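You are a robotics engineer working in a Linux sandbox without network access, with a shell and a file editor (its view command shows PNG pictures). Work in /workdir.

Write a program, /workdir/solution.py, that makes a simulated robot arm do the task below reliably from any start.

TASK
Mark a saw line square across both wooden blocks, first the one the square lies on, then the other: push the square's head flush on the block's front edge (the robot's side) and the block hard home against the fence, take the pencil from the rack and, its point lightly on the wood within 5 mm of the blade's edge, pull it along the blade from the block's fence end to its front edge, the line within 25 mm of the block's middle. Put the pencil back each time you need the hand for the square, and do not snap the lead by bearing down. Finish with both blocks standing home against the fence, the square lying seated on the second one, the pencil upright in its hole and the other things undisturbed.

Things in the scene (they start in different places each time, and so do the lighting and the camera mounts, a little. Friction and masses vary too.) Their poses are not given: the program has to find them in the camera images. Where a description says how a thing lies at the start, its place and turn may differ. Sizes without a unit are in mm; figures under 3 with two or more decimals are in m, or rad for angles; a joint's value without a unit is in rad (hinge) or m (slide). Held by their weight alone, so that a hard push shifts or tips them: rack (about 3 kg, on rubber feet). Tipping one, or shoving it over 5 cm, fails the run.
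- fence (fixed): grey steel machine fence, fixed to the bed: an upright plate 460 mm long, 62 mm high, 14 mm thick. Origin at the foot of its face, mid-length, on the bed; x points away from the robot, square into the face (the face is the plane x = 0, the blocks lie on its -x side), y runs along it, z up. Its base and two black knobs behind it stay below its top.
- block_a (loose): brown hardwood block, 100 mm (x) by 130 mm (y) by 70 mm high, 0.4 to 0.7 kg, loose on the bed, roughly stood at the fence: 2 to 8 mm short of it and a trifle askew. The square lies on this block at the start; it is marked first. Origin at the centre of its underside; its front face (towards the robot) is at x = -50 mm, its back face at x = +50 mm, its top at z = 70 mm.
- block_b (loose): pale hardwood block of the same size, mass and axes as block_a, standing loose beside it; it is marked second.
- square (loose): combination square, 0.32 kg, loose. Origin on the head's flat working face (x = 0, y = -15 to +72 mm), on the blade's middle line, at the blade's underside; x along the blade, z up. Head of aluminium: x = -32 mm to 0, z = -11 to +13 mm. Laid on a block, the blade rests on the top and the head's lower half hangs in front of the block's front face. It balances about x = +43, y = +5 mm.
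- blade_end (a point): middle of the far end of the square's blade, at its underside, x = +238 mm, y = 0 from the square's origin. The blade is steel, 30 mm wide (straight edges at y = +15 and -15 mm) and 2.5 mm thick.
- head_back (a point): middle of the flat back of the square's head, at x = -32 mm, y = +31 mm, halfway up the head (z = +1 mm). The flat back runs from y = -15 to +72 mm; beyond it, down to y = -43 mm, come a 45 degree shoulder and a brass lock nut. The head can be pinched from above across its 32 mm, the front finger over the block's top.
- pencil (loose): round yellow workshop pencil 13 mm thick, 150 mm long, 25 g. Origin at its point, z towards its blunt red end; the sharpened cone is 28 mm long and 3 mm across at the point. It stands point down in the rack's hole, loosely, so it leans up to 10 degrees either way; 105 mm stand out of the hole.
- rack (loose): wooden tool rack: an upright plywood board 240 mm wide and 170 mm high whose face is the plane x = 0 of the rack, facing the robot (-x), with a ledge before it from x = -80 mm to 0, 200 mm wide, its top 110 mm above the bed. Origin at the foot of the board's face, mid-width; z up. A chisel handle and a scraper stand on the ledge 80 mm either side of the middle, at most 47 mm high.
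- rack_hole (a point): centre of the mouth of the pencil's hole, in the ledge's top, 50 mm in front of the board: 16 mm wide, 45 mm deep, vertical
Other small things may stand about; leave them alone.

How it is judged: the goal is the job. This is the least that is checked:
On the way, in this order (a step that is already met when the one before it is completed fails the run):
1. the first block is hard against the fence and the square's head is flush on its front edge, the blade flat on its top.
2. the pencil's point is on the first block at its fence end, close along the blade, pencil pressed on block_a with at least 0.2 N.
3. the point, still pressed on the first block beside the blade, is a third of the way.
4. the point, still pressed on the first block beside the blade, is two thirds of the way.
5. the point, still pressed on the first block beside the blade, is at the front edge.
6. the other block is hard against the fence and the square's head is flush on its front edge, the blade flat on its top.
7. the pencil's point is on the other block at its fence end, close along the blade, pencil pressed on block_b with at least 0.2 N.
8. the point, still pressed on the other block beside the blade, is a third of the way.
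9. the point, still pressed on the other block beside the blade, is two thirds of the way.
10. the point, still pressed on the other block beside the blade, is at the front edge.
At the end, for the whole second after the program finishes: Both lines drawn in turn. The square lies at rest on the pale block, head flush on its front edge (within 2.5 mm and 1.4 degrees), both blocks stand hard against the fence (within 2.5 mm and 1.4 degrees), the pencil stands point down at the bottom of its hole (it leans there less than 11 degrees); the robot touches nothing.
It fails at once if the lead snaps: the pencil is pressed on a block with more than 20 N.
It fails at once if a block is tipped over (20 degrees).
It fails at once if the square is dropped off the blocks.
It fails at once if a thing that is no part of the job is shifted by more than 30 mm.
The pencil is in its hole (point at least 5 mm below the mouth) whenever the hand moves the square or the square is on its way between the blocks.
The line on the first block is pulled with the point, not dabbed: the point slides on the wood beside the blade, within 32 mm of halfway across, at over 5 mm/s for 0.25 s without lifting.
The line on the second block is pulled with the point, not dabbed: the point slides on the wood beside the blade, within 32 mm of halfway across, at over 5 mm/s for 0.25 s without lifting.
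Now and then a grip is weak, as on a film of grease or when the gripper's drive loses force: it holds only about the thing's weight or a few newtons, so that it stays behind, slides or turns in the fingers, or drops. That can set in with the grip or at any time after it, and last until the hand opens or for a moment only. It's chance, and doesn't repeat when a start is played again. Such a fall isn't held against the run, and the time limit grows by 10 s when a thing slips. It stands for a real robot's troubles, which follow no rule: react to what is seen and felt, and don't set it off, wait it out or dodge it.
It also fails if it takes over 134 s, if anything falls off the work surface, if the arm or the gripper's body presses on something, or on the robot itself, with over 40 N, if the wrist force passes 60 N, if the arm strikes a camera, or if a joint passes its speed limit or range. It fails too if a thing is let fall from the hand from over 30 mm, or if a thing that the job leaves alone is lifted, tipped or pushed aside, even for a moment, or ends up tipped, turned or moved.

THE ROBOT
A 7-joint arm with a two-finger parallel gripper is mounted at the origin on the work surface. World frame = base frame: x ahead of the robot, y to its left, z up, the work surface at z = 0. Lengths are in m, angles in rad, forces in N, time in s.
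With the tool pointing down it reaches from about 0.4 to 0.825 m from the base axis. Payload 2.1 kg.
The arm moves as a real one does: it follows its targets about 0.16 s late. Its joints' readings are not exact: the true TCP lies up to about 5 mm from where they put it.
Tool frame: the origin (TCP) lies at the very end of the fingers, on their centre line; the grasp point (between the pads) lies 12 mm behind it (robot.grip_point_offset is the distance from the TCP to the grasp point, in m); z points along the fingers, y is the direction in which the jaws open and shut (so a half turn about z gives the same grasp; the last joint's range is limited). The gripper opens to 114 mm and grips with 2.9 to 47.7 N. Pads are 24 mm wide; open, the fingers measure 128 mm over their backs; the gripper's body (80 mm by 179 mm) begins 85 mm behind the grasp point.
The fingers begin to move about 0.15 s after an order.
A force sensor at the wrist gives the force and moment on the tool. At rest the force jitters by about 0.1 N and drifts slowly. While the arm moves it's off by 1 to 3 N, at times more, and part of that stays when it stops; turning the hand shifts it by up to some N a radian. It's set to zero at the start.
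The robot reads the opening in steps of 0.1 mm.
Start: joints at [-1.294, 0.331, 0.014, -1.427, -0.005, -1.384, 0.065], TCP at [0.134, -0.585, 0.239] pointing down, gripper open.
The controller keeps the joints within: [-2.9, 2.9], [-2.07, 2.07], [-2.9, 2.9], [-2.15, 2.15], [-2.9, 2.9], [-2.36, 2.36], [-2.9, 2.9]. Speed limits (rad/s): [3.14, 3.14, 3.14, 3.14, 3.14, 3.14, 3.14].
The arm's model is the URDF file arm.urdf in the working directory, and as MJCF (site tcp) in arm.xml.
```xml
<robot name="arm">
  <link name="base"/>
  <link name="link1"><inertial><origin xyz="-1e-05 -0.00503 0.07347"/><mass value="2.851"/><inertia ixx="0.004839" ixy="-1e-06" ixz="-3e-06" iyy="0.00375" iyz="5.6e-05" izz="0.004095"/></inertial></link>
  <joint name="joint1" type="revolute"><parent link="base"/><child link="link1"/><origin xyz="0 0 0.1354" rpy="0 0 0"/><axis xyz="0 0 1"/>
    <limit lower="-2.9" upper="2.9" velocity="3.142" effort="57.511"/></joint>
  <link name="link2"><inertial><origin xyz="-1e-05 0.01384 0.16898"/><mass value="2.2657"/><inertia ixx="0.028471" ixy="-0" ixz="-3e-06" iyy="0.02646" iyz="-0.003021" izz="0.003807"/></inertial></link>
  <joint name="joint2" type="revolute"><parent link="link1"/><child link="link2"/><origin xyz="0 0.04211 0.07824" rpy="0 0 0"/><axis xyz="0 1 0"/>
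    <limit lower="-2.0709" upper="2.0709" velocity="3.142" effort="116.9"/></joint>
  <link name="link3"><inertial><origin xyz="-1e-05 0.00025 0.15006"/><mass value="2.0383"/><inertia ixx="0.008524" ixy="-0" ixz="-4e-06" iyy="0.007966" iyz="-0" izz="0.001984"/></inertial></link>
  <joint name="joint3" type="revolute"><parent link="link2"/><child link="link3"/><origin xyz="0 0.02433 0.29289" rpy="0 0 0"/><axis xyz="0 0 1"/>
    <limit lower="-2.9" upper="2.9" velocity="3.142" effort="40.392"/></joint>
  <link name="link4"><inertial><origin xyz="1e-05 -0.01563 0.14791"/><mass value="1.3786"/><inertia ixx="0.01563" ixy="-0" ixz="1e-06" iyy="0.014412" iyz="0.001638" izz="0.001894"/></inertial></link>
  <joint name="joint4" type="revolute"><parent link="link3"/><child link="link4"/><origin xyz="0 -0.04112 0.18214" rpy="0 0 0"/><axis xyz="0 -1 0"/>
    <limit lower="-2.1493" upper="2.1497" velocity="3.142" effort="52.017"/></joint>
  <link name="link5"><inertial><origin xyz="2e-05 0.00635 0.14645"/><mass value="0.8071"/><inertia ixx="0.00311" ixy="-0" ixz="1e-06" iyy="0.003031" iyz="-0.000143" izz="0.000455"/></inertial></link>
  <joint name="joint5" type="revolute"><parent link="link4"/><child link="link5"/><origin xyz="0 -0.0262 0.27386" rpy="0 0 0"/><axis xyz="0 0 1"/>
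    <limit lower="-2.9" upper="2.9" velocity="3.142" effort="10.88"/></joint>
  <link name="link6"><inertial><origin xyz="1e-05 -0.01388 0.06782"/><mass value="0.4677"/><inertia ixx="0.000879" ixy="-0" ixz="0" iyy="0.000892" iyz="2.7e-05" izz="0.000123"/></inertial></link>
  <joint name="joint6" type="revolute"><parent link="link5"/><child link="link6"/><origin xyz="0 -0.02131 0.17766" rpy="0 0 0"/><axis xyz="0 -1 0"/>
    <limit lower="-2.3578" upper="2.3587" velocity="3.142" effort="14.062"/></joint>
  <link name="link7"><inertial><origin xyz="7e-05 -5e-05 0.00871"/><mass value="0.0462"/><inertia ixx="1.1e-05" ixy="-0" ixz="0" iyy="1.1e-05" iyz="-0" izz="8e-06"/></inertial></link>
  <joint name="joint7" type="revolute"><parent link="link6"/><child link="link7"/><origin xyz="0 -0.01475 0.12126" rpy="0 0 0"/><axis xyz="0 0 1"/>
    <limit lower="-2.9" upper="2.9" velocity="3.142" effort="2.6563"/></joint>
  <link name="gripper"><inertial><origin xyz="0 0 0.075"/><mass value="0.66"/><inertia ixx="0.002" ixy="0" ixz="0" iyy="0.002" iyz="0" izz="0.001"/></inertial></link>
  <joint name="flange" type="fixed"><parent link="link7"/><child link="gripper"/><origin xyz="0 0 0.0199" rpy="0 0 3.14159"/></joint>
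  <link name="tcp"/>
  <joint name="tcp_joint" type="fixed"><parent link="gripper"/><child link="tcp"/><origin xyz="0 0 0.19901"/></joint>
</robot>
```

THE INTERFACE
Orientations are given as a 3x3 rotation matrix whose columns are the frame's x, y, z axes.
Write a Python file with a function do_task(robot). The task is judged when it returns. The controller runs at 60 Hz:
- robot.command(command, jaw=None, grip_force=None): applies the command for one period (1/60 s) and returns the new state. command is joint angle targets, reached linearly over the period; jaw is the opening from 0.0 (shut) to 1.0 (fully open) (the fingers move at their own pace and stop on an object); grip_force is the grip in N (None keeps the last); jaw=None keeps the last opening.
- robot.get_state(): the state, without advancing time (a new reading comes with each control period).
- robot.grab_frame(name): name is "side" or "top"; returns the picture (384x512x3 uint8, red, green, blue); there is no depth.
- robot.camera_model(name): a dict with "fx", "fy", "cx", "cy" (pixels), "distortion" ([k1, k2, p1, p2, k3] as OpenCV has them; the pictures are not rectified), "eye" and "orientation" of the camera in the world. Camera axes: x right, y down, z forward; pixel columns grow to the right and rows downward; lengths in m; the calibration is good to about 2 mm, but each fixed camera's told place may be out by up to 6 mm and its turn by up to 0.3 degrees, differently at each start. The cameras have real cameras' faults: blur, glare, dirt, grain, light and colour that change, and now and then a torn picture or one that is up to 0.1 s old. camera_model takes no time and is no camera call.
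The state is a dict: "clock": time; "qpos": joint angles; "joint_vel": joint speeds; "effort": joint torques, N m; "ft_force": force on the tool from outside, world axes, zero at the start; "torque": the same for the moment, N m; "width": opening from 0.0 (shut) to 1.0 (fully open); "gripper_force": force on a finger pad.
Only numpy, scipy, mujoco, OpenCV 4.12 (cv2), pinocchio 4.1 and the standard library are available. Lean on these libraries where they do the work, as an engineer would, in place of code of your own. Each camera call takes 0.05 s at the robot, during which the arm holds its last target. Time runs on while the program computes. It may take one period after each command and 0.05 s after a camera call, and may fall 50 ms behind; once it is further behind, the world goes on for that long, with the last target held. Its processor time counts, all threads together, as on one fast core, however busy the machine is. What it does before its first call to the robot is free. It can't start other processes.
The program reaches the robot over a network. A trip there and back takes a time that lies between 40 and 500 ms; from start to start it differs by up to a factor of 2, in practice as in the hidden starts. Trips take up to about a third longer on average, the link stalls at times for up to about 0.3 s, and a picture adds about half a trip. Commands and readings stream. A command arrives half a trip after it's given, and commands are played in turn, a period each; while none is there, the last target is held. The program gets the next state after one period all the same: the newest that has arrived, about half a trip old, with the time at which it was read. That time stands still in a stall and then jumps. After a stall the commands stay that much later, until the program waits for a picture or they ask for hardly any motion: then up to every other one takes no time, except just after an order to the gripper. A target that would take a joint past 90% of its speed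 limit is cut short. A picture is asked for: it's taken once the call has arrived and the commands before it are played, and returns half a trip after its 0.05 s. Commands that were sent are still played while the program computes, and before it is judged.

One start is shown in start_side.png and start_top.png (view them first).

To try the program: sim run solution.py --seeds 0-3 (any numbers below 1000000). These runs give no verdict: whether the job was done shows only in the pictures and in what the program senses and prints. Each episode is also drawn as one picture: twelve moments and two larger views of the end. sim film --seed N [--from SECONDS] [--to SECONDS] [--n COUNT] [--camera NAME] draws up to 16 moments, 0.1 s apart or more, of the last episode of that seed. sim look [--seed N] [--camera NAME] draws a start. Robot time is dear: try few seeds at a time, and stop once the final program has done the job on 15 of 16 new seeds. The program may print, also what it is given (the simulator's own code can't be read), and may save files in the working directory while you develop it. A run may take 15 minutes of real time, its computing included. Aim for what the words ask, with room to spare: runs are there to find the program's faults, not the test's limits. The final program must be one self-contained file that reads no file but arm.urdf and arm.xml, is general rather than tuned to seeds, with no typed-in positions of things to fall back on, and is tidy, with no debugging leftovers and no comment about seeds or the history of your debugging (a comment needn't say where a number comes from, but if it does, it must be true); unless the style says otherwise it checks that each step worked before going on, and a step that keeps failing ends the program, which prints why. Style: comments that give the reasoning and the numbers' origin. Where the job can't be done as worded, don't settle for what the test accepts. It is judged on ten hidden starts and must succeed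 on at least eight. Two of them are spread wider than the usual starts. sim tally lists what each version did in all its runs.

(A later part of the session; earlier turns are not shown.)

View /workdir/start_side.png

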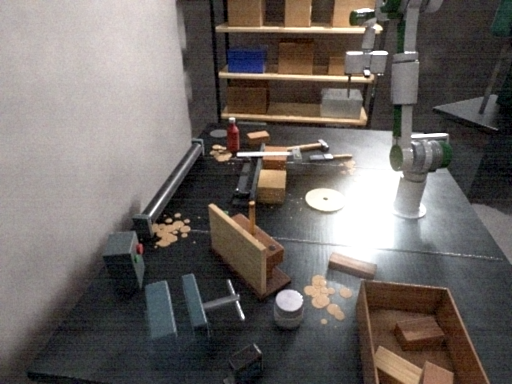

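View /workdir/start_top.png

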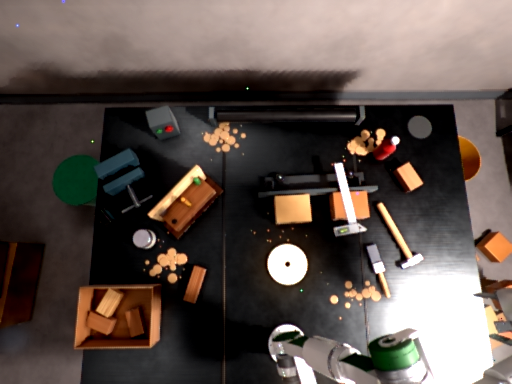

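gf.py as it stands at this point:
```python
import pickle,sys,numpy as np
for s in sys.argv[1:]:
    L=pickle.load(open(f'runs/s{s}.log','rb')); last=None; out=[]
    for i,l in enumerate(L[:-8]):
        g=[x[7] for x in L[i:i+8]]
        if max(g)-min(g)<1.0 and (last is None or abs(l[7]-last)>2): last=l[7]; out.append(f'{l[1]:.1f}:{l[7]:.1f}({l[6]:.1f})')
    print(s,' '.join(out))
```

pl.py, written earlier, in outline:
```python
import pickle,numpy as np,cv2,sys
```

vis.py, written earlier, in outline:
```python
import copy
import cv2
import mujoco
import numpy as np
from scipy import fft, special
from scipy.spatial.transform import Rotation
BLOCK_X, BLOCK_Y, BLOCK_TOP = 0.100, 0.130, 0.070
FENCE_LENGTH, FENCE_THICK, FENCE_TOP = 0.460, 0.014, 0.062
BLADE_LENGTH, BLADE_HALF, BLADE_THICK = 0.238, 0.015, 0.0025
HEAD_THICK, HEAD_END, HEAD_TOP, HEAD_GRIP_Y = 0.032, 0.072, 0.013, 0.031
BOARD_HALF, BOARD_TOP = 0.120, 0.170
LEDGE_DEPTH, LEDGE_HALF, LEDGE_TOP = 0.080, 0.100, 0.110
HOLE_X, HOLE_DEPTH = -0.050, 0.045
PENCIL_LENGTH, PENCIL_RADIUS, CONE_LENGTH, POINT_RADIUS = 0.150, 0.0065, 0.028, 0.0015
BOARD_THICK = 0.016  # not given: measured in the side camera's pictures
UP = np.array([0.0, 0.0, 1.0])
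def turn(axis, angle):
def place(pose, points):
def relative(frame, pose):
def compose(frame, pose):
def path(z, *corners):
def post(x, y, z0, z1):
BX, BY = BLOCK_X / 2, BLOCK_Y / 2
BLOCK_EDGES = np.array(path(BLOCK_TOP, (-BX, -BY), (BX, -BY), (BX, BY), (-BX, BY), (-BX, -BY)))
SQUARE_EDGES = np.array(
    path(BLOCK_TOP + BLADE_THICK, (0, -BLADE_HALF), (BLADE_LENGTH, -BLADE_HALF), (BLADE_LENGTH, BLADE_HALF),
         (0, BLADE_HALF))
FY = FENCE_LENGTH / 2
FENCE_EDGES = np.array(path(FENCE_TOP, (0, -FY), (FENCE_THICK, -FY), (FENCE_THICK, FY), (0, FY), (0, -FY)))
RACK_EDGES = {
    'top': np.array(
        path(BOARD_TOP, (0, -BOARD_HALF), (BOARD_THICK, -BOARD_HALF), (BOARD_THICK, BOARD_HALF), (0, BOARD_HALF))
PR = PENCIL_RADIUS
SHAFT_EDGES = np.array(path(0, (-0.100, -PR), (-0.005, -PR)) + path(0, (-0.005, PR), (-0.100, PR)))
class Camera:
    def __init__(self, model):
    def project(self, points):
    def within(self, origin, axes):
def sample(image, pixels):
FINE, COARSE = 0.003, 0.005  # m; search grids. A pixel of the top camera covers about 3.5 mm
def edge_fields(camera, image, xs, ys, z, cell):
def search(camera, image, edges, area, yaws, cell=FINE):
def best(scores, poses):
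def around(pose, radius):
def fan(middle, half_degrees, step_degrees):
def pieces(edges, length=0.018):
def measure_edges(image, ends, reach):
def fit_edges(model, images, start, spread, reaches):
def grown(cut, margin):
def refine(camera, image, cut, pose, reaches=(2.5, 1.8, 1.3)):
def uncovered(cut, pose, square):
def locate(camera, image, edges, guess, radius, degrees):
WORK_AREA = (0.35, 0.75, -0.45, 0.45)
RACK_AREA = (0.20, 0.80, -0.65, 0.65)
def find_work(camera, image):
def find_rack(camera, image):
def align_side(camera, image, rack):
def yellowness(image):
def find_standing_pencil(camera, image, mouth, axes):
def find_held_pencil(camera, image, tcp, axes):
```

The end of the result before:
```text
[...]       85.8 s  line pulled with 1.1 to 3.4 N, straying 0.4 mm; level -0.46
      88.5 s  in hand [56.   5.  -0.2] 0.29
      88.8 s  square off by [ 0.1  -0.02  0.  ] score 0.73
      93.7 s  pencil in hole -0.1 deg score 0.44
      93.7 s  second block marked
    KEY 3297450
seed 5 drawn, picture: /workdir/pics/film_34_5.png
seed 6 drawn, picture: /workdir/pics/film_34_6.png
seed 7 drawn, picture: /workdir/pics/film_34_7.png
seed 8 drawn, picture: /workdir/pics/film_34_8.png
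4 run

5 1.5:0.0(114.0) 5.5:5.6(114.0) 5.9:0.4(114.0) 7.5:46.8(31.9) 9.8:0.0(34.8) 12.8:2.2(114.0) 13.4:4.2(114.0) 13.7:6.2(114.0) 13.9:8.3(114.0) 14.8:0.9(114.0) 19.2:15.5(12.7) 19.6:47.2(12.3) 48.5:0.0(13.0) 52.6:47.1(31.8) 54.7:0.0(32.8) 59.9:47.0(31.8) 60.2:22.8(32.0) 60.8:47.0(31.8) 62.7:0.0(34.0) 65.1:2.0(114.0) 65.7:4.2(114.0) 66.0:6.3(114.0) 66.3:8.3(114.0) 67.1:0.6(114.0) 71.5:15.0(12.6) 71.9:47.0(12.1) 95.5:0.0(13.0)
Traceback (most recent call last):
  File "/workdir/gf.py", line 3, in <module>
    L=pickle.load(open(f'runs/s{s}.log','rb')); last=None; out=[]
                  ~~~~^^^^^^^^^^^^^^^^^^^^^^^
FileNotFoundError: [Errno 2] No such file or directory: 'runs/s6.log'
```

```bash
cd /workdir; python gf.py 7 8; cat > an.py <<'E'
import pickle,sys,numpy as np
from pl import plot
np.set_printoptions(suppress=True,precision=2)
S=[]
for s in sys.argv[1:]:
    L=pickle.load(open(f'runs/s{s}.log','rb')); J=pickle.load(open(f'runs/s{s}.pic','rb'))['job']; A=np.c_[J['ahead'],J['left'],[0,0,1]]
    tag=np.array([l[0] for l in L]); c=lambda i:np.array([l[i] for l in L]); F,T,g,pm,cmd=c(4),c(5),c(7),c(3),c(2)
    for i in range(1,len(L)):
        if tag[i]=='carry_squa' and g[i]>20 and g[i-1]<=20:
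            j=i+np.argmax(pm[i:,2]>pm[i,2]+.005)+12
            print(s,round(L[i][1],1),'dF',(F[j:j+8].mean(0)-F[i-40:i-30].mean(0))@A,'dT',(T[j:j+8].mean(0)-T[i-40:i-30].mean(0))@A)
        if tag[i]=='pull_line' and tag[i-1]!='pull_line':
            k=slice(i+50,i+480); n=i+300
            S.append((f'{s} y,z,Fz',np.c_[((pm[k]-cmd[n])@A)[:,1].clip(-.003,.003)*1e3,((pm[k]-cmd[n])@A)[:,2].clip(-.003,.003)*1e3,(F[k,2]-F[i+110:i+130,2].mean()),((pm[k]-cmd[n])@A)[:,0].clip(-.1,.1)*50]))
plot(S[:9],['']*430,np.arange(430)/60,'p.png',1400,190)
E
python an.py 2 3 4 5 7 8; python an.py 5 7 8 3 >/dev/null; python tp.py 7 8 5
```

View /workdir/p.png

View /workdir/m.png

```text
7 1.6:0.0(114.0) 5.4:5.7(114.0) 5.7:0.9(114.0) 7.4:47.0(31.8) 9.8:0.0(32.8) 13.1:2.6(114.0) 13.6:4.7(114.0) 13.9:6.9(114.0) 14.2:9.0(114.0) 14.5:11.0(114.0) 15.0:0.7(114.0) 19.6:15.5(12.7) 19.8:2.3(12.9) 20.8:0.0(12.1) 27.0:15.0(12.6) 27.4:47.0(12.1) 60.3:0.0(13.6) 61.4:15.4(12.7) 61.8:47.1(12.3) 83.7:0.0(14.3) 88.0:47.0(31.8) 91.0:0.0(32.8) 93.3:2.1(114.0) 93.9:4.1(114.0) 94.2:6.4(114.0) 94.5:8.5(114.0) 95.3:0.8(114.0) 99.7:15.5(12.7) 100.1:47.2(12.3) 106.9:0.0(15.0) 107.9:15.0(12.6) 108.3:47.1(12.3) 115.2:0.0(13.0) 116.2:15.0(12.6) 116.6:47.1(12.3) 123.4:0.0(13.0) 124.4:15.4(12.7) 124.8:47.1(12.3)
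8 1.4:0.0(114.0) 5.1:5.2(114.0) 5.4:0.3(114.0) 7.1:47.0(31.8) 9.3:0.0(32.8) 12.4:2.1(114.0) 12.9:4.2(114.0) 13.1:6.3(114.0) 13.4:8.3(114.0) 13.7:10.4(114.0) 14.2:0.7(114.0) 18.4:15.4(12.7) 18.8:47.0(12.1) 51.9:0.0(15.0) 55.7:47.1(31.8) 58.5:0.0(33.3) 61.0:2.0(114.0) 61.6:4.1(114.0) 61.8:6.2(114.0) 62.1:8.2(114.0) 62.8:0.9(114.0) 67.2:15.0(12.6) 67.6:47.0(12.1) 92.6:0.0(13.6)
2 7.3 dF [ 0.11 -0.21 -3.23] dT [0.09 0.19 0.01]
2 55.2 dF [ 0.18  0.06 -3.76] dT [ 0.11  0.17 -0.  ]
3 7.0 dF [-0.32 -0.26 -3.72] dT [ 0.1   0.18 -0.  ]
3 51.8 dF [ 0.24 -0.04 -2.87] dT [ 0.1   0.18 -0.  ]
4 8.3 dF [ 0.   -0.21 -2.86] dT [ 0.07  0.2  -0.  ]
4 61.9 dF [-0.08 -0.23 -3.08] dT [ 0.11  0.18 -0.  ]
5 7.5 dF [ 0.11 -0.24 -2.69] dT [ 0.09  0.19 -0.  ]
5 52.6 dF [ 0.35 -0.21 -2.97] dT [ 0.1   0.16 -0.01]
5 59.9 dF [ 0.02  0.3  -2.57] dT [0.13 0.16 0.  ]
7 7.4 dF [-0.31 -0.05 -3.49] dT [0.08 0.2  0.  ]
7 88.0 dF [ 0.02  0.13 -3.05] dT [0.11 0.18 0.  ]
8 7.1 dF [-0.17  0.12 -3.38] dT [0.1  0.19 0.  ]
8 55.7 dF [ 0.06 -0.44 -3.41] dT [ 0.11  0.18 -0.  ]
7 [127.6  22.4   8.5] 0.00 [56.   0.8  0.9] 0.14 [54.   2.8  0.9] 0.10 [55.   2.9  1.4] 0.12 [55.   2.9  1.5] 0.12 [54.   2.5  0.8] 0.12 [55.   3.2  1.4] 0.10 [55.   3.3  1.7] 0.11 [54.   0.4 -1.6] 0.16 [54.   1.3 -1.1] 0.11 [54.   1.9 -0.4] 0.14 [59.   0.1  0.6] 0.10 [57.   1.5  1.9] 0.12 [57.   0.9  1.7] 0.11 [54.7  0.4  5.5] 0.11 [58.7  1.6  5.9] 0.11 [57.7  1.4  6.1] 0.11 [55.7  0.3  5.6] 0.10 [56.7  1.4  6. ] 0.11 [57.7  1.3  5.9] 0.11 [55.7  0.3  5.4] 0.10 [58.7  1.5  5.7] 0.11 [56.7  1.1  5.6] 0.11
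     +(-1.0 0.45) E0.02 +(-0.8 0.49) -(-0.4 0.47) +(-0.4 0.48) -(-3.3 0.07) -(-0.8 0.08) -(-3.5 0.06) -(-6.7 0.06) -(-3.7 0.07) -(-3.1 0.07) -(-3.7 0.07) -(-0.8 0.06) -(-4.0 0.06) -(0.9 0.06) +(-2.7 0.49) +(-2.4 0.48) -(-4.5 0.08) -(-5.2 0.10) -(-5.0 0.09) -(-6.2 0.09) -(-5.3 0.09) -(-4.9 0.10) -(-6.7 0.09) -(-6.3 0.09) -(-5.3 0.10) -(-6.1 0.08) -(-5.9 0.09) -(-7.3 0.10)
8 [57.   4.4  0.1] 0.30 [57.   2.8 -0.4] 0.31 [57.   3.1  0.2] 0.29 [57.   4.3 -2. ] 0.24 [56.   5.  -0.2] 0.29
     +(-0.2 0.50) E0.00 +(-0.4 0.49) -(-12.4 0.00) -(-11.5 0.00) -(-11.6 0.00) +(-0.8 0.46) +(-0.6 0.44) -(-11.1 -0.02) -(-10.9 -0.00) +(-0.2 0.44)
5 [66.9  2.8 -2.9] 0.39 [64.5 -2.3 -6.8] 0.42 [65.7 -1.2 -5.8] 0.42 [64.   0.5 -1.6] 0.41 [66.9  0.5 -3. ] 0.43
     +(-1.1 0.65) E0.02 +(1.9 0.68) -(-16.3 0.10) -(-13.5 0.09) -(-9.7 0.09) +(2.5 0.67) +(2.8 0.66) -(-8.1 0.08) -(-13.6 0.08) +(-2.0 0.64)
```

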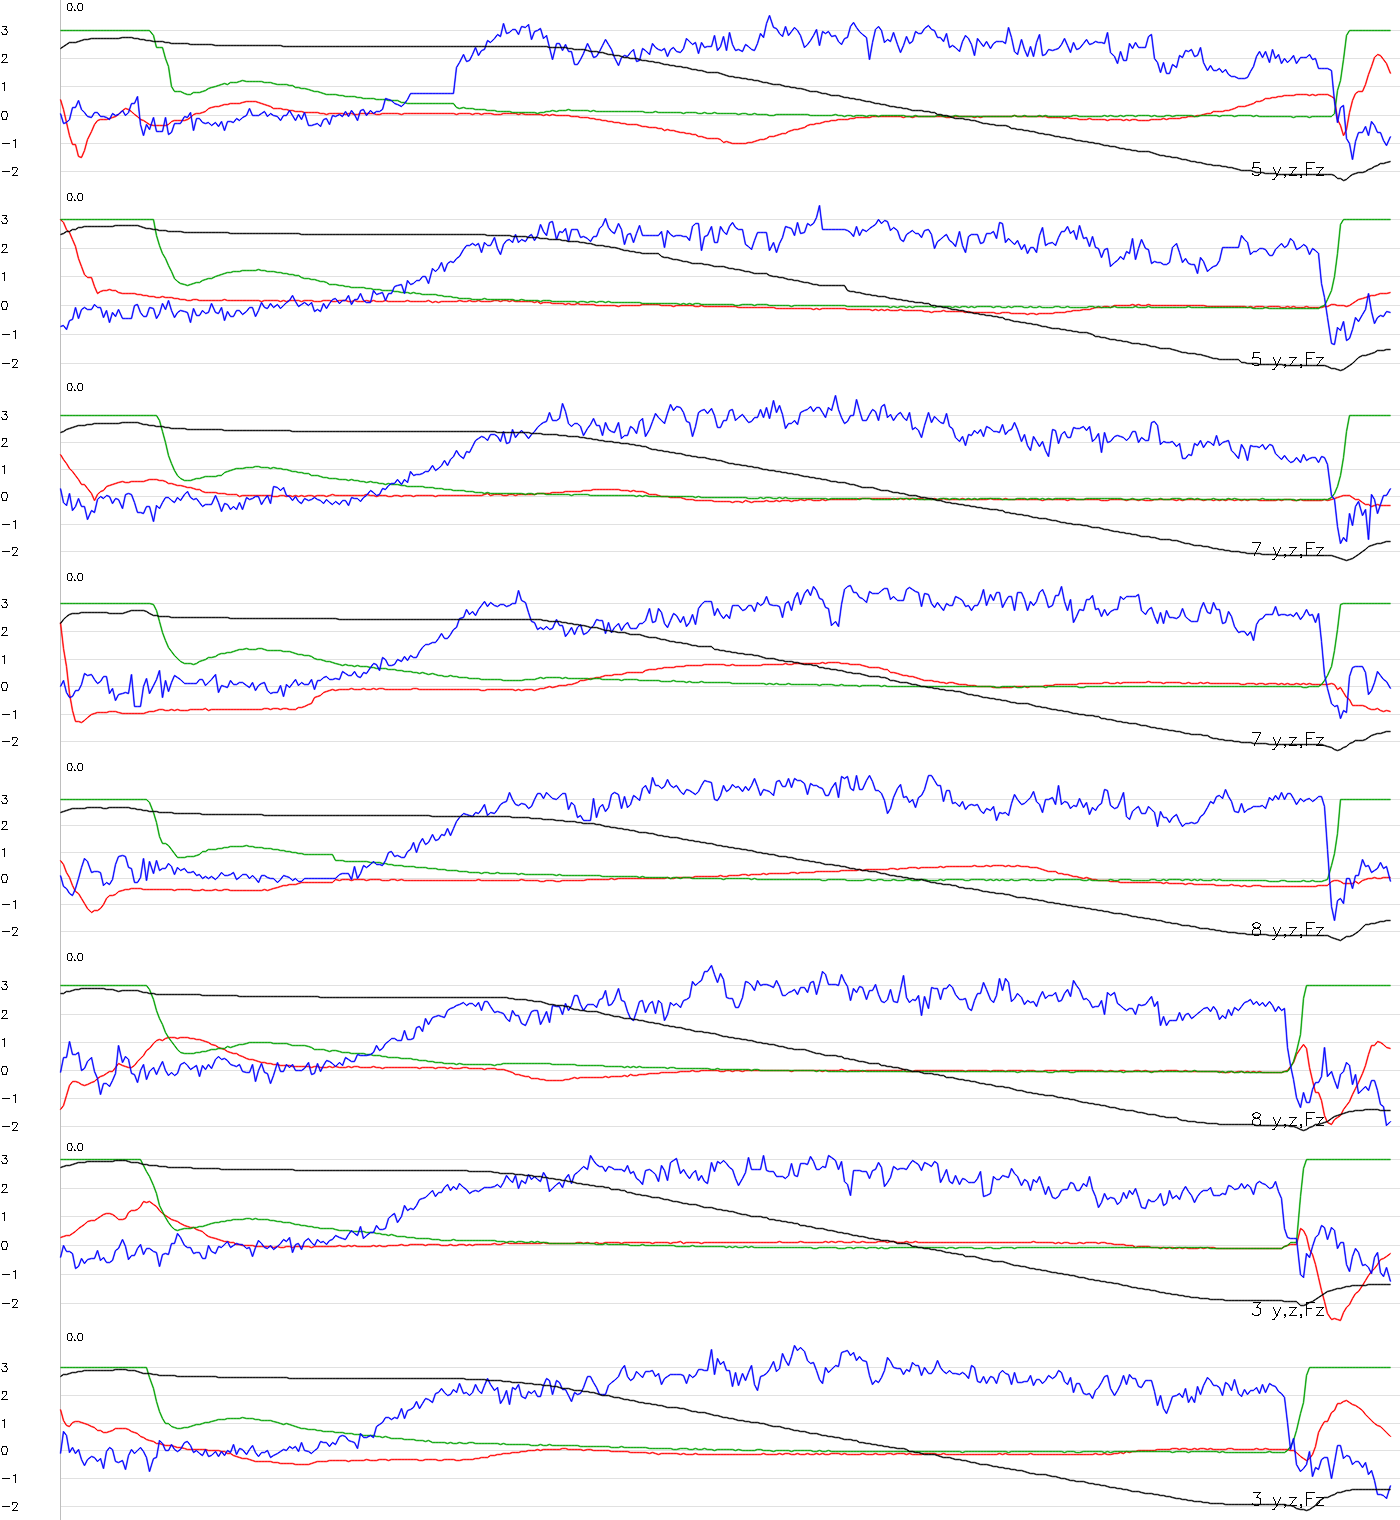

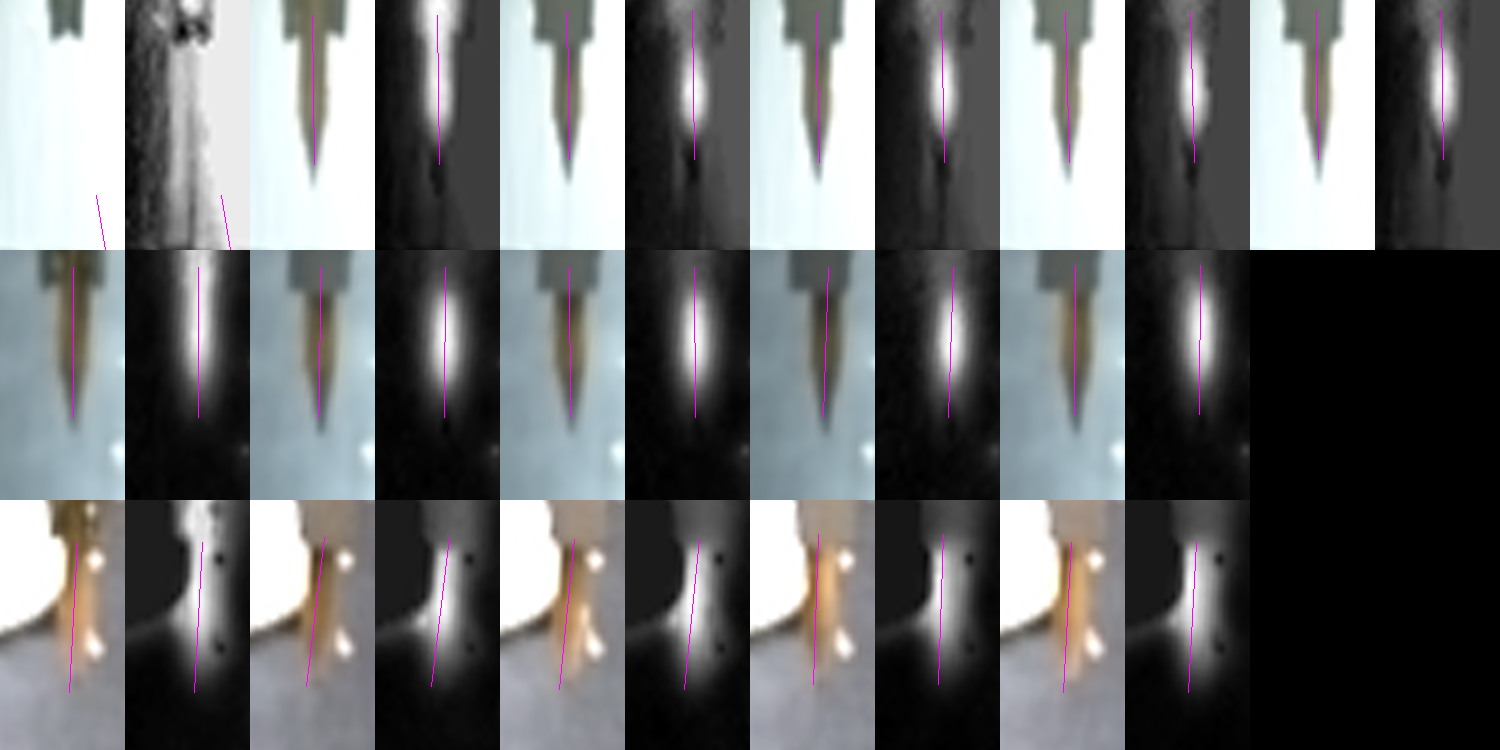

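```bash
cd /workdir; python - <<'E'
import pickle,numpy as np
from pl import plot
S=[]
for s,which in((5,0),(7,1),(8,0),(2,1)):
    L=pickle.load(open(f'runs/s{s}.log','rb')); tag=[l[0] for l in L]
    i=[i for i in range(1,len(L)) if tag[i]=='pull_line' and tag[i-1]!='pull_line'][which]
    M=L[i+60:i+440]; c=lambda k:np.array([l[k] for l in M])
    S.append((f'{s} q1,cmd,eff,q3,q5',np.c_[((c(8)[:,0]-c(9)[100,0])*1e3).clip(-6,6),((c(9)[:,0]-c(9)[100,0])*1e3).clip(-6,6),c(10)[:,0],(c(8)-c(9))[:,2]*1e3,(c(8)-c(9))[:,4]*1e3]))
plot(S,['']*380,np.arange(380)/60,'p.png',1400,300)
L=pickle.load(open('log_e1.pkl','rb')); M=[l for l in L if 36.8<l[1]<38.2]; t=np.array([l[1] for l in M]); e=np.mean([l[9][0]-l[8][0] for l in M]); print('Ki',np.polyfit(t,[l[10][0] for l in M],1)[0]/e,e)
E
seq 100 147 | xargs -P1 -I{} sh -c 'p=$(sim look --seed {} --camera top | awk "{print \$2}"); cp $p looks/top_{}.png'
cat > tl.py <<'E'
import pickle,numpy as np
np.set_printoptions(suppress=True)
from vis import *
c=Camera(pickle.load(open('data/s10.pkl','rb'))['cam']['top']); R=[]
for s in range(100,148):
    im=cv2.imread(f'looks/top_{s}.png'); p,sc=find_all(c,im[...,::-1].astype(np.float32)); R.append((min(sc),s,np.round(sc,2),None if p is None else np.round([*relative(p[0],p[1])[:2],*relative(p[0],p[2])[:2],*relative(p[1],p[3])[:2],*p[4,:2]],3),im))
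R.sort(key=lambda r:r[0])
for r in R[:12]: print(r[1:4])
cv2.imwrite('m.png',np.vstack([np.hstack([cv2.resize(r[4][120:290,110:420],None,fx=2,fy=2) for r in R[i:i+3]]) for i in (0,3,6)]))
E
python tl.py
```

View /workdir/p.png

View /workdir/m.png

```text
Ki 3230.9732098852646 0.000269085088098619
(118, array([0.6 , 0.28, 0.39, 0.54]), array([-0.057, -0.073, -0.074,  0.14 , -0.06 , -0.056,  0.47 ,  0.424]))
(119, array([0.52, 0.38, 0.37, 0.68]), array([-0.057,  0.089, -0.061, -0.094, -0.073,  0.003,  0.566,  0.298]))
(126, array([0.49, 0.42, 0.42, 0.75]), array([-0.058,  0.096, -0.06 , -0.112, -0.071, -0.008,  0.506,  0.259]))
(139, array([0.74, 0.8 , 0.44, 0.76]), array([-0.054, -0.095, -0.054,  0.094, -0.067, -0.006,  0.475,  0.362]))
(117, array([0.73, 0.75, 0.45, 0.62]), array([-0.055, -0.124, -0.055,  0.1  , -0.072,  0.001,  0.459,  0.251]))
(116, array([0.64, 0.46, 0.62, 0.53]), array([-0.059, -0.115, -0.06 ,  0.106, -0.07 , -0.009,  0.539,  0.288]))
(100, array([0.75, 0.83, 0.46, 0.74]), array([-0.054,  0.108, -0.056, -0.117, -0.072,  0.002,  0.563,  0.326]))
(120, array([0.73, 0.84, 0.47, 0.7 ]), array([-0.055,  0.107, -0.054, -0.101, -0.074,  0.001,  0.504,  0.405]))
(115, array([0.76, 0.79, 0.48, 0.56]), array([-0.058, -0.114, -0.058,  0.092, -0.077, -0.001,  0.44 ,  0.41 ]))
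(122, array([0.76, 0.87, 0.48, 0.75]), array([-0.053,  0.108, -0.054, -0.088, -0.075,  0.006,  0.442,  0.35 ]))
(134, array([0.74, 0.84, 0.48, 0.55]), array([-0.057,  0.113, -0.057, -0.112, -0.074,  0.004,  0.438,  0.415]))
(121, array([0.75, 0.8 , 0.5 , 0.67]), array([-0.057, -0.121, -0.056,  0.115, -0.072,  0.006,  0.424,  0.334]))
```

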